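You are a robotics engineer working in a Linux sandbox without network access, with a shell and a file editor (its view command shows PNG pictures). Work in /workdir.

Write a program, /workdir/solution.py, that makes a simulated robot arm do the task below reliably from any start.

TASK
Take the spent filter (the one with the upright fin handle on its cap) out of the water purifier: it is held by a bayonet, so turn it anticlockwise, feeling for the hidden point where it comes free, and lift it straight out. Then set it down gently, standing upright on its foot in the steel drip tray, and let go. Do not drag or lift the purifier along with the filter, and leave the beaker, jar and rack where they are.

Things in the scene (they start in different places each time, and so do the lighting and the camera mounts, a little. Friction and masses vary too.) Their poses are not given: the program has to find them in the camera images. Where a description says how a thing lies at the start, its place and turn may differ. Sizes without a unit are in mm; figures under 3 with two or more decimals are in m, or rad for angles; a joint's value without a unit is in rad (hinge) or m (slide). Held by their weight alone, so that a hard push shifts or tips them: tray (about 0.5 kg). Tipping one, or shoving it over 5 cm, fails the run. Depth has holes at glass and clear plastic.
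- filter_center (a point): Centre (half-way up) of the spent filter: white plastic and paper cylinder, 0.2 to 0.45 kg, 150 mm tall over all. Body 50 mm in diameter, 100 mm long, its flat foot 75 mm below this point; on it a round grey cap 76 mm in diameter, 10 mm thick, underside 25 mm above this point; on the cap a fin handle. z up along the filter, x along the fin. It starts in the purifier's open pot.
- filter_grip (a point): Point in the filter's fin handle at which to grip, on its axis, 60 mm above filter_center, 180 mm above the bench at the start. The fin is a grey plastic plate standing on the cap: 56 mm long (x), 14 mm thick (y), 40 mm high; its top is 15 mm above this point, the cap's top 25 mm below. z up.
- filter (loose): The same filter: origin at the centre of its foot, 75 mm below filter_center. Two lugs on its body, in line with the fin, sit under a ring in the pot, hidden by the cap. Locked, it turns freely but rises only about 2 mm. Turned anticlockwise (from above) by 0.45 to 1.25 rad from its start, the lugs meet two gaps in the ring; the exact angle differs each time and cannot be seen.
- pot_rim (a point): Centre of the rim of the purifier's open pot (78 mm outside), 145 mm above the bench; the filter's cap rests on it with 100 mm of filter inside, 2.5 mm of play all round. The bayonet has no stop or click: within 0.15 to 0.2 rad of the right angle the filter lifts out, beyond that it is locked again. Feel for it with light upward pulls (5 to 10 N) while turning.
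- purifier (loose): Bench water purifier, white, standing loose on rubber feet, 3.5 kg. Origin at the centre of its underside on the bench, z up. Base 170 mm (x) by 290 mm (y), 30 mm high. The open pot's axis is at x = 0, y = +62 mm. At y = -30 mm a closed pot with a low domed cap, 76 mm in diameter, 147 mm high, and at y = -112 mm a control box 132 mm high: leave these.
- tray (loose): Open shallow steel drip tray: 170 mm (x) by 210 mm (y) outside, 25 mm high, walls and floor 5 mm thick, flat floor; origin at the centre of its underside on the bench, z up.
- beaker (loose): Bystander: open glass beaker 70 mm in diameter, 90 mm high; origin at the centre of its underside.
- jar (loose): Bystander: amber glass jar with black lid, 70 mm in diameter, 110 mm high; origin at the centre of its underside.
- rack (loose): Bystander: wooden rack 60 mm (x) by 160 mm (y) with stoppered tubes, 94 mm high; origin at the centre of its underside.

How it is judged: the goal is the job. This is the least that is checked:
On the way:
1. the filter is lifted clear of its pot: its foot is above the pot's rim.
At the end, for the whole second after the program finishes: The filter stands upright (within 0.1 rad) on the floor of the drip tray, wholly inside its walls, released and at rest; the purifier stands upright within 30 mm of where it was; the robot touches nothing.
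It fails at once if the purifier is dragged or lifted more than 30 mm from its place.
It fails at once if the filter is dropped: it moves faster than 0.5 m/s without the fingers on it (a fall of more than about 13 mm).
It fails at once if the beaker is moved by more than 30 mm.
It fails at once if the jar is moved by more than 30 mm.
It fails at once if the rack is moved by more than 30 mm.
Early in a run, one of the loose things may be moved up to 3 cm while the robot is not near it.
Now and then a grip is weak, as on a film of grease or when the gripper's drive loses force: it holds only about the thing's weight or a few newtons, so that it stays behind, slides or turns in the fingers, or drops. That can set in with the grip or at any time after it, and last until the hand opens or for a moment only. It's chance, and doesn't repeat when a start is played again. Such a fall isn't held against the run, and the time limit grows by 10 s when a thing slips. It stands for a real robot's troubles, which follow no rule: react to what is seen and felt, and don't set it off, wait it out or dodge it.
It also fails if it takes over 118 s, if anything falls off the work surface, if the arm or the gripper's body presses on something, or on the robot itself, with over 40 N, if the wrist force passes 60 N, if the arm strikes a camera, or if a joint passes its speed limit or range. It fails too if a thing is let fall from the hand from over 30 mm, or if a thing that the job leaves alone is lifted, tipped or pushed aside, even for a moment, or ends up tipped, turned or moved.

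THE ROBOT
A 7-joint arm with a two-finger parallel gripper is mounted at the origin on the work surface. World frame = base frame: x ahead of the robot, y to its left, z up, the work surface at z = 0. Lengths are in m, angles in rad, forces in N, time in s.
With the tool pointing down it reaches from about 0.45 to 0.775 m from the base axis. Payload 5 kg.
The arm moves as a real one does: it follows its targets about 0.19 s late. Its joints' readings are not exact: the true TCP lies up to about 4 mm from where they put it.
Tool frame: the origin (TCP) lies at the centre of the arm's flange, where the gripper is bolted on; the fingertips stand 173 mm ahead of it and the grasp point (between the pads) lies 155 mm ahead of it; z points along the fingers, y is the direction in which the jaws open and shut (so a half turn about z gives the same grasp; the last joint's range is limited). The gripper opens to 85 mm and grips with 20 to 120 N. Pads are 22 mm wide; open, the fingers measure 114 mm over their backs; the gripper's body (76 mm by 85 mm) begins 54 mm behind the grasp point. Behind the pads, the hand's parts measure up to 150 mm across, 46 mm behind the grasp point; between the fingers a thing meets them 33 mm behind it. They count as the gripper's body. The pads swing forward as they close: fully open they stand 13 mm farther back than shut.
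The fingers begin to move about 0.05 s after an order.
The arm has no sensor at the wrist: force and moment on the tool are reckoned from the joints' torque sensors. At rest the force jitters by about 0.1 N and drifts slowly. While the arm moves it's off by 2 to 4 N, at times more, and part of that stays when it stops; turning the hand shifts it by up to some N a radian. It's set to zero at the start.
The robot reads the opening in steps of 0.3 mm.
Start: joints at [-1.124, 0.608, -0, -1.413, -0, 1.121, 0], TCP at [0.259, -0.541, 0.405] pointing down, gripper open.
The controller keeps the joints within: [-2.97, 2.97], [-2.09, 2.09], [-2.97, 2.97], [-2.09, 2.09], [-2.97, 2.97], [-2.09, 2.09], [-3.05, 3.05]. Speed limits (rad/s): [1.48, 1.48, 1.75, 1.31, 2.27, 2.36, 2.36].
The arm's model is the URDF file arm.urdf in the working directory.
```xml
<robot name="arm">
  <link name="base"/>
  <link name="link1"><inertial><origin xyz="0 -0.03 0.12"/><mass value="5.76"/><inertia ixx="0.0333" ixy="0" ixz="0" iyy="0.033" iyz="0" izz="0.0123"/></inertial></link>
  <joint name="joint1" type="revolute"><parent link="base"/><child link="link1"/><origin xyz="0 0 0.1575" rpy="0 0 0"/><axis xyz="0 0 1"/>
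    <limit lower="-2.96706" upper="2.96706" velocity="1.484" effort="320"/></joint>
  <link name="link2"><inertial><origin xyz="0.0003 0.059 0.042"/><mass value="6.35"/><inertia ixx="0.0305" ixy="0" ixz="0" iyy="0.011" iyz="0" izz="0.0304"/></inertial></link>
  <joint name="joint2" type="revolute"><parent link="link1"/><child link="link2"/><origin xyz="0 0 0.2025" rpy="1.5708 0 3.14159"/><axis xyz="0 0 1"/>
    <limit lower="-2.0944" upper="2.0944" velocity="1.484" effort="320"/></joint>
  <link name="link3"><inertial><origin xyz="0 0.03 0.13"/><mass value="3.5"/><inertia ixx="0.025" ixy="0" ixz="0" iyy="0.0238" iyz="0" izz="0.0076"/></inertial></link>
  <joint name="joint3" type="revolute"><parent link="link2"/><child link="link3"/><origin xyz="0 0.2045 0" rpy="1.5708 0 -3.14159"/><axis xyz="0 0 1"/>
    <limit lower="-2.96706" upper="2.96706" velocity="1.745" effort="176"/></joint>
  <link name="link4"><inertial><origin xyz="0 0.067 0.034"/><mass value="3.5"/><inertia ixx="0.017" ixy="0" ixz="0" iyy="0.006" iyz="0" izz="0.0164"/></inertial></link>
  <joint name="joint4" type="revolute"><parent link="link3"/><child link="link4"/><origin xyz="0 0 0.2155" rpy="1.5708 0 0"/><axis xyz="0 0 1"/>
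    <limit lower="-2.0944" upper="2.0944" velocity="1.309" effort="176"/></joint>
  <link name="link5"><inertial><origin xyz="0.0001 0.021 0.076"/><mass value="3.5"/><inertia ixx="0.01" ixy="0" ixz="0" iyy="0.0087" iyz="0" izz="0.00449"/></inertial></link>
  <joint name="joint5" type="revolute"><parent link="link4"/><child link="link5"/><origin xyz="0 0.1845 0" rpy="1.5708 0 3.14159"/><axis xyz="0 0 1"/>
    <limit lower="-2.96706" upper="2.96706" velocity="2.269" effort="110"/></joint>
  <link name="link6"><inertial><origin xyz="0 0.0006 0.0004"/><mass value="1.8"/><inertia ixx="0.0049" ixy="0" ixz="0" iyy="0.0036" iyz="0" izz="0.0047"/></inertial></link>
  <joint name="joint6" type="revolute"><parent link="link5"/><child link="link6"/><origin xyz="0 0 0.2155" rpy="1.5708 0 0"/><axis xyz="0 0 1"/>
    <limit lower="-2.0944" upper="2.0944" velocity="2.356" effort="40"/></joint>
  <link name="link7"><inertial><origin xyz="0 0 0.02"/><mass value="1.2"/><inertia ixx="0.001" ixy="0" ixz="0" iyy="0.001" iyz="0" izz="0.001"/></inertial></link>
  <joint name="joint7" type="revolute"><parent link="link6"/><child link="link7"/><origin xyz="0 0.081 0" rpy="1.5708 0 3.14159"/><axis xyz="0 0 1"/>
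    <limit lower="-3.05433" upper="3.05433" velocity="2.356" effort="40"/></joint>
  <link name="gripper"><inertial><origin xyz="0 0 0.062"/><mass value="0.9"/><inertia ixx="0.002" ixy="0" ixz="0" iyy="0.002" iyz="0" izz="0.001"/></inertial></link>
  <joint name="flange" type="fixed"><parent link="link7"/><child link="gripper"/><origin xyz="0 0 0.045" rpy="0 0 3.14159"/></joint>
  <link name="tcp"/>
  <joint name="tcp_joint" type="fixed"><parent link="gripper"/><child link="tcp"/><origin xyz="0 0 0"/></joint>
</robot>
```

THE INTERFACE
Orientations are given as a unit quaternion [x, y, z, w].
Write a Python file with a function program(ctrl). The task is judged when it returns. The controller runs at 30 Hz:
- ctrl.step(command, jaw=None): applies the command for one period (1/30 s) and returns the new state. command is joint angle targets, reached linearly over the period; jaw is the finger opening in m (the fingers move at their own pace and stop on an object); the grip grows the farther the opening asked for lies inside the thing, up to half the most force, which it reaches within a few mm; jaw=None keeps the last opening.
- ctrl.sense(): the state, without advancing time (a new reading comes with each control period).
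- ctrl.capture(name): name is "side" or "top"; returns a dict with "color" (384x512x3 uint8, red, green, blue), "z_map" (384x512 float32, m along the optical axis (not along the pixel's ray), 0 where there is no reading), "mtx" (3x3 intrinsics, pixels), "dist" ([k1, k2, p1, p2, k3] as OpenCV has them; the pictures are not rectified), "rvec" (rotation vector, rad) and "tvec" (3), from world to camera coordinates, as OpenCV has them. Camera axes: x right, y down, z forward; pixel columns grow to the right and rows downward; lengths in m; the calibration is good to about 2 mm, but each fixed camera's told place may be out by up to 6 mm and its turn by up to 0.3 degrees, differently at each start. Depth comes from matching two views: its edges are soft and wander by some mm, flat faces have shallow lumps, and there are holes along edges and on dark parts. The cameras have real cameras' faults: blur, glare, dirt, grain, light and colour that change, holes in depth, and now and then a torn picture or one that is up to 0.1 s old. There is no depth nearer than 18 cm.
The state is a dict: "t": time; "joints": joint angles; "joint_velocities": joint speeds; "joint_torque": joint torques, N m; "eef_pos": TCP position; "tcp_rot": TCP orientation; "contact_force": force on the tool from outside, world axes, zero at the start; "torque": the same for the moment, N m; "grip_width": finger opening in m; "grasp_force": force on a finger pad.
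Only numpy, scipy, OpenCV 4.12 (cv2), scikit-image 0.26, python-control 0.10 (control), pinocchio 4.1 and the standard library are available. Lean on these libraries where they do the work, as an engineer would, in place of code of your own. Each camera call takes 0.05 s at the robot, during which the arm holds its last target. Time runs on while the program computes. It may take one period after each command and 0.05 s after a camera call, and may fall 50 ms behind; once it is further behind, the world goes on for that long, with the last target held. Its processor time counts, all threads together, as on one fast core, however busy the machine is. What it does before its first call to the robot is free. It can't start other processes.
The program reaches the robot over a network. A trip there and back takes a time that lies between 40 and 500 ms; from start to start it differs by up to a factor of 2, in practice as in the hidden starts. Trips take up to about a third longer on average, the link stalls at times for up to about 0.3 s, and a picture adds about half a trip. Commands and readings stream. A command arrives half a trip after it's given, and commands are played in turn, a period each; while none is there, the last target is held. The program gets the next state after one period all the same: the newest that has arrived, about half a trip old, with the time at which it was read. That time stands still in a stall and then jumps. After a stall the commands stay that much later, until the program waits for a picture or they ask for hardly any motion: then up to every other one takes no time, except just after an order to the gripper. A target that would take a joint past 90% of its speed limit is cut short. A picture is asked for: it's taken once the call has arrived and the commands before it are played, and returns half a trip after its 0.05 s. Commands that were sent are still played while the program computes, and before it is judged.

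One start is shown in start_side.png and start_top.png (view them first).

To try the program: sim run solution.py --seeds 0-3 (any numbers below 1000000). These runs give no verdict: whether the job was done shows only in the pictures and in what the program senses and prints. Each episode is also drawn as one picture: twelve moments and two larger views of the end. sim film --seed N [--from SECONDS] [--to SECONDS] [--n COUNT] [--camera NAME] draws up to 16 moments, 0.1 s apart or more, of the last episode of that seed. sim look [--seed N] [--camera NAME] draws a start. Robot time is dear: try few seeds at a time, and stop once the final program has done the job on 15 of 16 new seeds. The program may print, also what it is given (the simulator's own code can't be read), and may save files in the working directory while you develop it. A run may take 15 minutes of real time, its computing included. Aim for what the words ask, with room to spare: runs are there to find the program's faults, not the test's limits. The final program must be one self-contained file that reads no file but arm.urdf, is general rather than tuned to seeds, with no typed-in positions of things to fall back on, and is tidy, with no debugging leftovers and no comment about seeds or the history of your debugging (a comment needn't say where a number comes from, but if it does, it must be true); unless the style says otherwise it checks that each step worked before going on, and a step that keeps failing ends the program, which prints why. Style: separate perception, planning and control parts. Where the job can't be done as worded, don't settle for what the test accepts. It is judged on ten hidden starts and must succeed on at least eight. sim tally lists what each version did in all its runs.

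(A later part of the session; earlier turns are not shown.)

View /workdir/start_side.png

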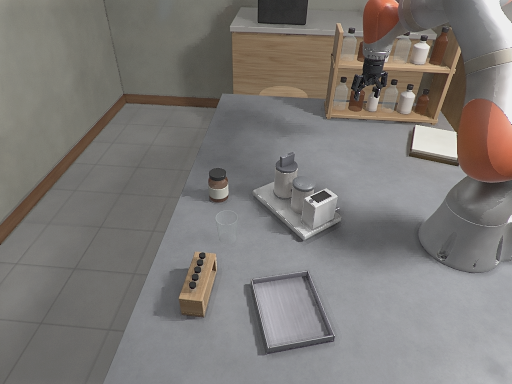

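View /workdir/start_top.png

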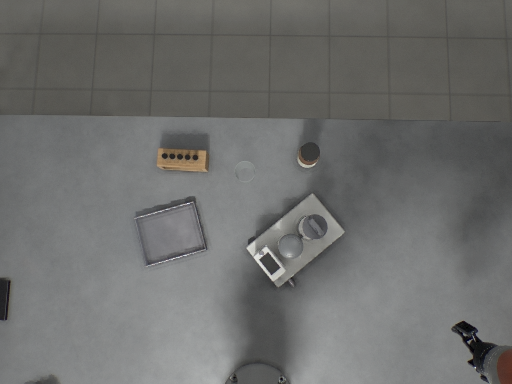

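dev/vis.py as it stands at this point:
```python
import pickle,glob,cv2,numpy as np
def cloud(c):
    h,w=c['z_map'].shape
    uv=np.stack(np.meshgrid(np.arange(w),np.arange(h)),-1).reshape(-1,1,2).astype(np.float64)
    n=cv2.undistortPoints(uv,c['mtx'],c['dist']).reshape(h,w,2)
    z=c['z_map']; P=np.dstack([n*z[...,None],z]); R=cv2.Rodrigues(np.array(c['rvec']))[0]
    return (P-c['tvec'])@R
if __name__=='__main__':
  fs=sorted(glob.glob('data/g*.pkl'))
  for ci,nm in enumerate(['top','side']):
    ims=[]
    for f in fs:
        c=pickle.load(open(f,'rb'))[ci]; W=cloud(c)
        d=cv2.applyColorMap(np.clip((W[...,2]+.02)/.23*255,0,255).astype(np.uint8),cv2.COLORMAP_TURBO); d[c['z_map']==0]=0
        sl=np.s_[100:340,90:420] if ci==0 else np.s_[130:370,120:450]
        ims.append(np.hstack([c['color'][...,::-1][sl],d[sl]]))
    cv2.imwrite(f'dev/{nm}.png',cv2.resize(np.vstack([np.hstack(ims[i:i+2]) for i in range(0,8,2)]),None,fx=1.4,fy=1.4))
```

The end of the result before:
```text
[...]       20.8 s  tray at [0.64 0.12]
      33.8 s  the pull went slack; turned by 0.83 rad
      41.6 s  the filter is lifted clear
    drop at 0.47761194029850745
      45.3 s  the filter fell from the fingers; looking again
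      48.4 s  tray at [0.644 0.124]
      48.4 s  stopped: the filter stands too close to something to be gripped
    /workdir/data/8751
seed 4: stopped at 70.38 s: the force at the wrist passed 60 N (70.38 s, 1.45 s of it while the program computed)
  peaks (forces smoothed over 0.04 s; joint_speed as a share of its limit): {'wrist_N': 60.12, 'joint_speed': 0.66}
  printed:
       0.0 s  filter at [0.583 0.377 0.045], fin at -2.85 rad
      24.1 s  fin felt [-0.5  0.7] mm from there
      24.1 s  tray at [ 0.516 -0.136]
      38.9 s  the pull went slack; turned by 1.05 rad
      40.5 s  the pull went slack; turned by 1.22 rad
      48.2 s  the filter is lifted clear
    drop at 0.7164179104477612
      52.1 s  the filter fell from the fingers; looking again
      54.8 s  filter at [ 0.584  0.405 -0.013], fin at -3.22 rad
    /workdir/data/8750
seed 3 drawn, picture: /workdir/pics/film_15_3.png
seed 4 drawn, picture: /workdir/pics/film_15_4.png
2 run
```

View /workdir/pics/film_15_3.png

View /workdir/pics/film_15_4.png

```bash
cd /workdir; python dev/plot.py data/8750.log dev/p0.png 26 46 178 190; cat > dev/v3.py <<'E'
import sys,pickle; sys.path.insert(0,'.')
from vis import *
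ims=[]
for f in sys.argv[1:]:
    cs=[c for c in pickle.load(open(f'data/{f}.cap','rb')) if c['name']=='top']; c=cs[2]; W=cloud(c)
    d=cv2.applyColorMap(np.clip((W[...,2]+.02)/.23*255,0,255).astype(np.uint8),cv2.COLORMAP_TURBO); d[c['z_map']==0]=0
    sl=np.s_[100:340,90:420]; ims.append(np.hstack([c['color'][...,::-1][sl],d[sl]]))
cv2.imwrite('dev/z.png',cv2.resize(np.vstack(ims),None,fx=2.5,fy=2.5))
E
python dev/v3.py 8751 8750
```

View /workdir/dev/z.png

View /workdir/dev/p0.png

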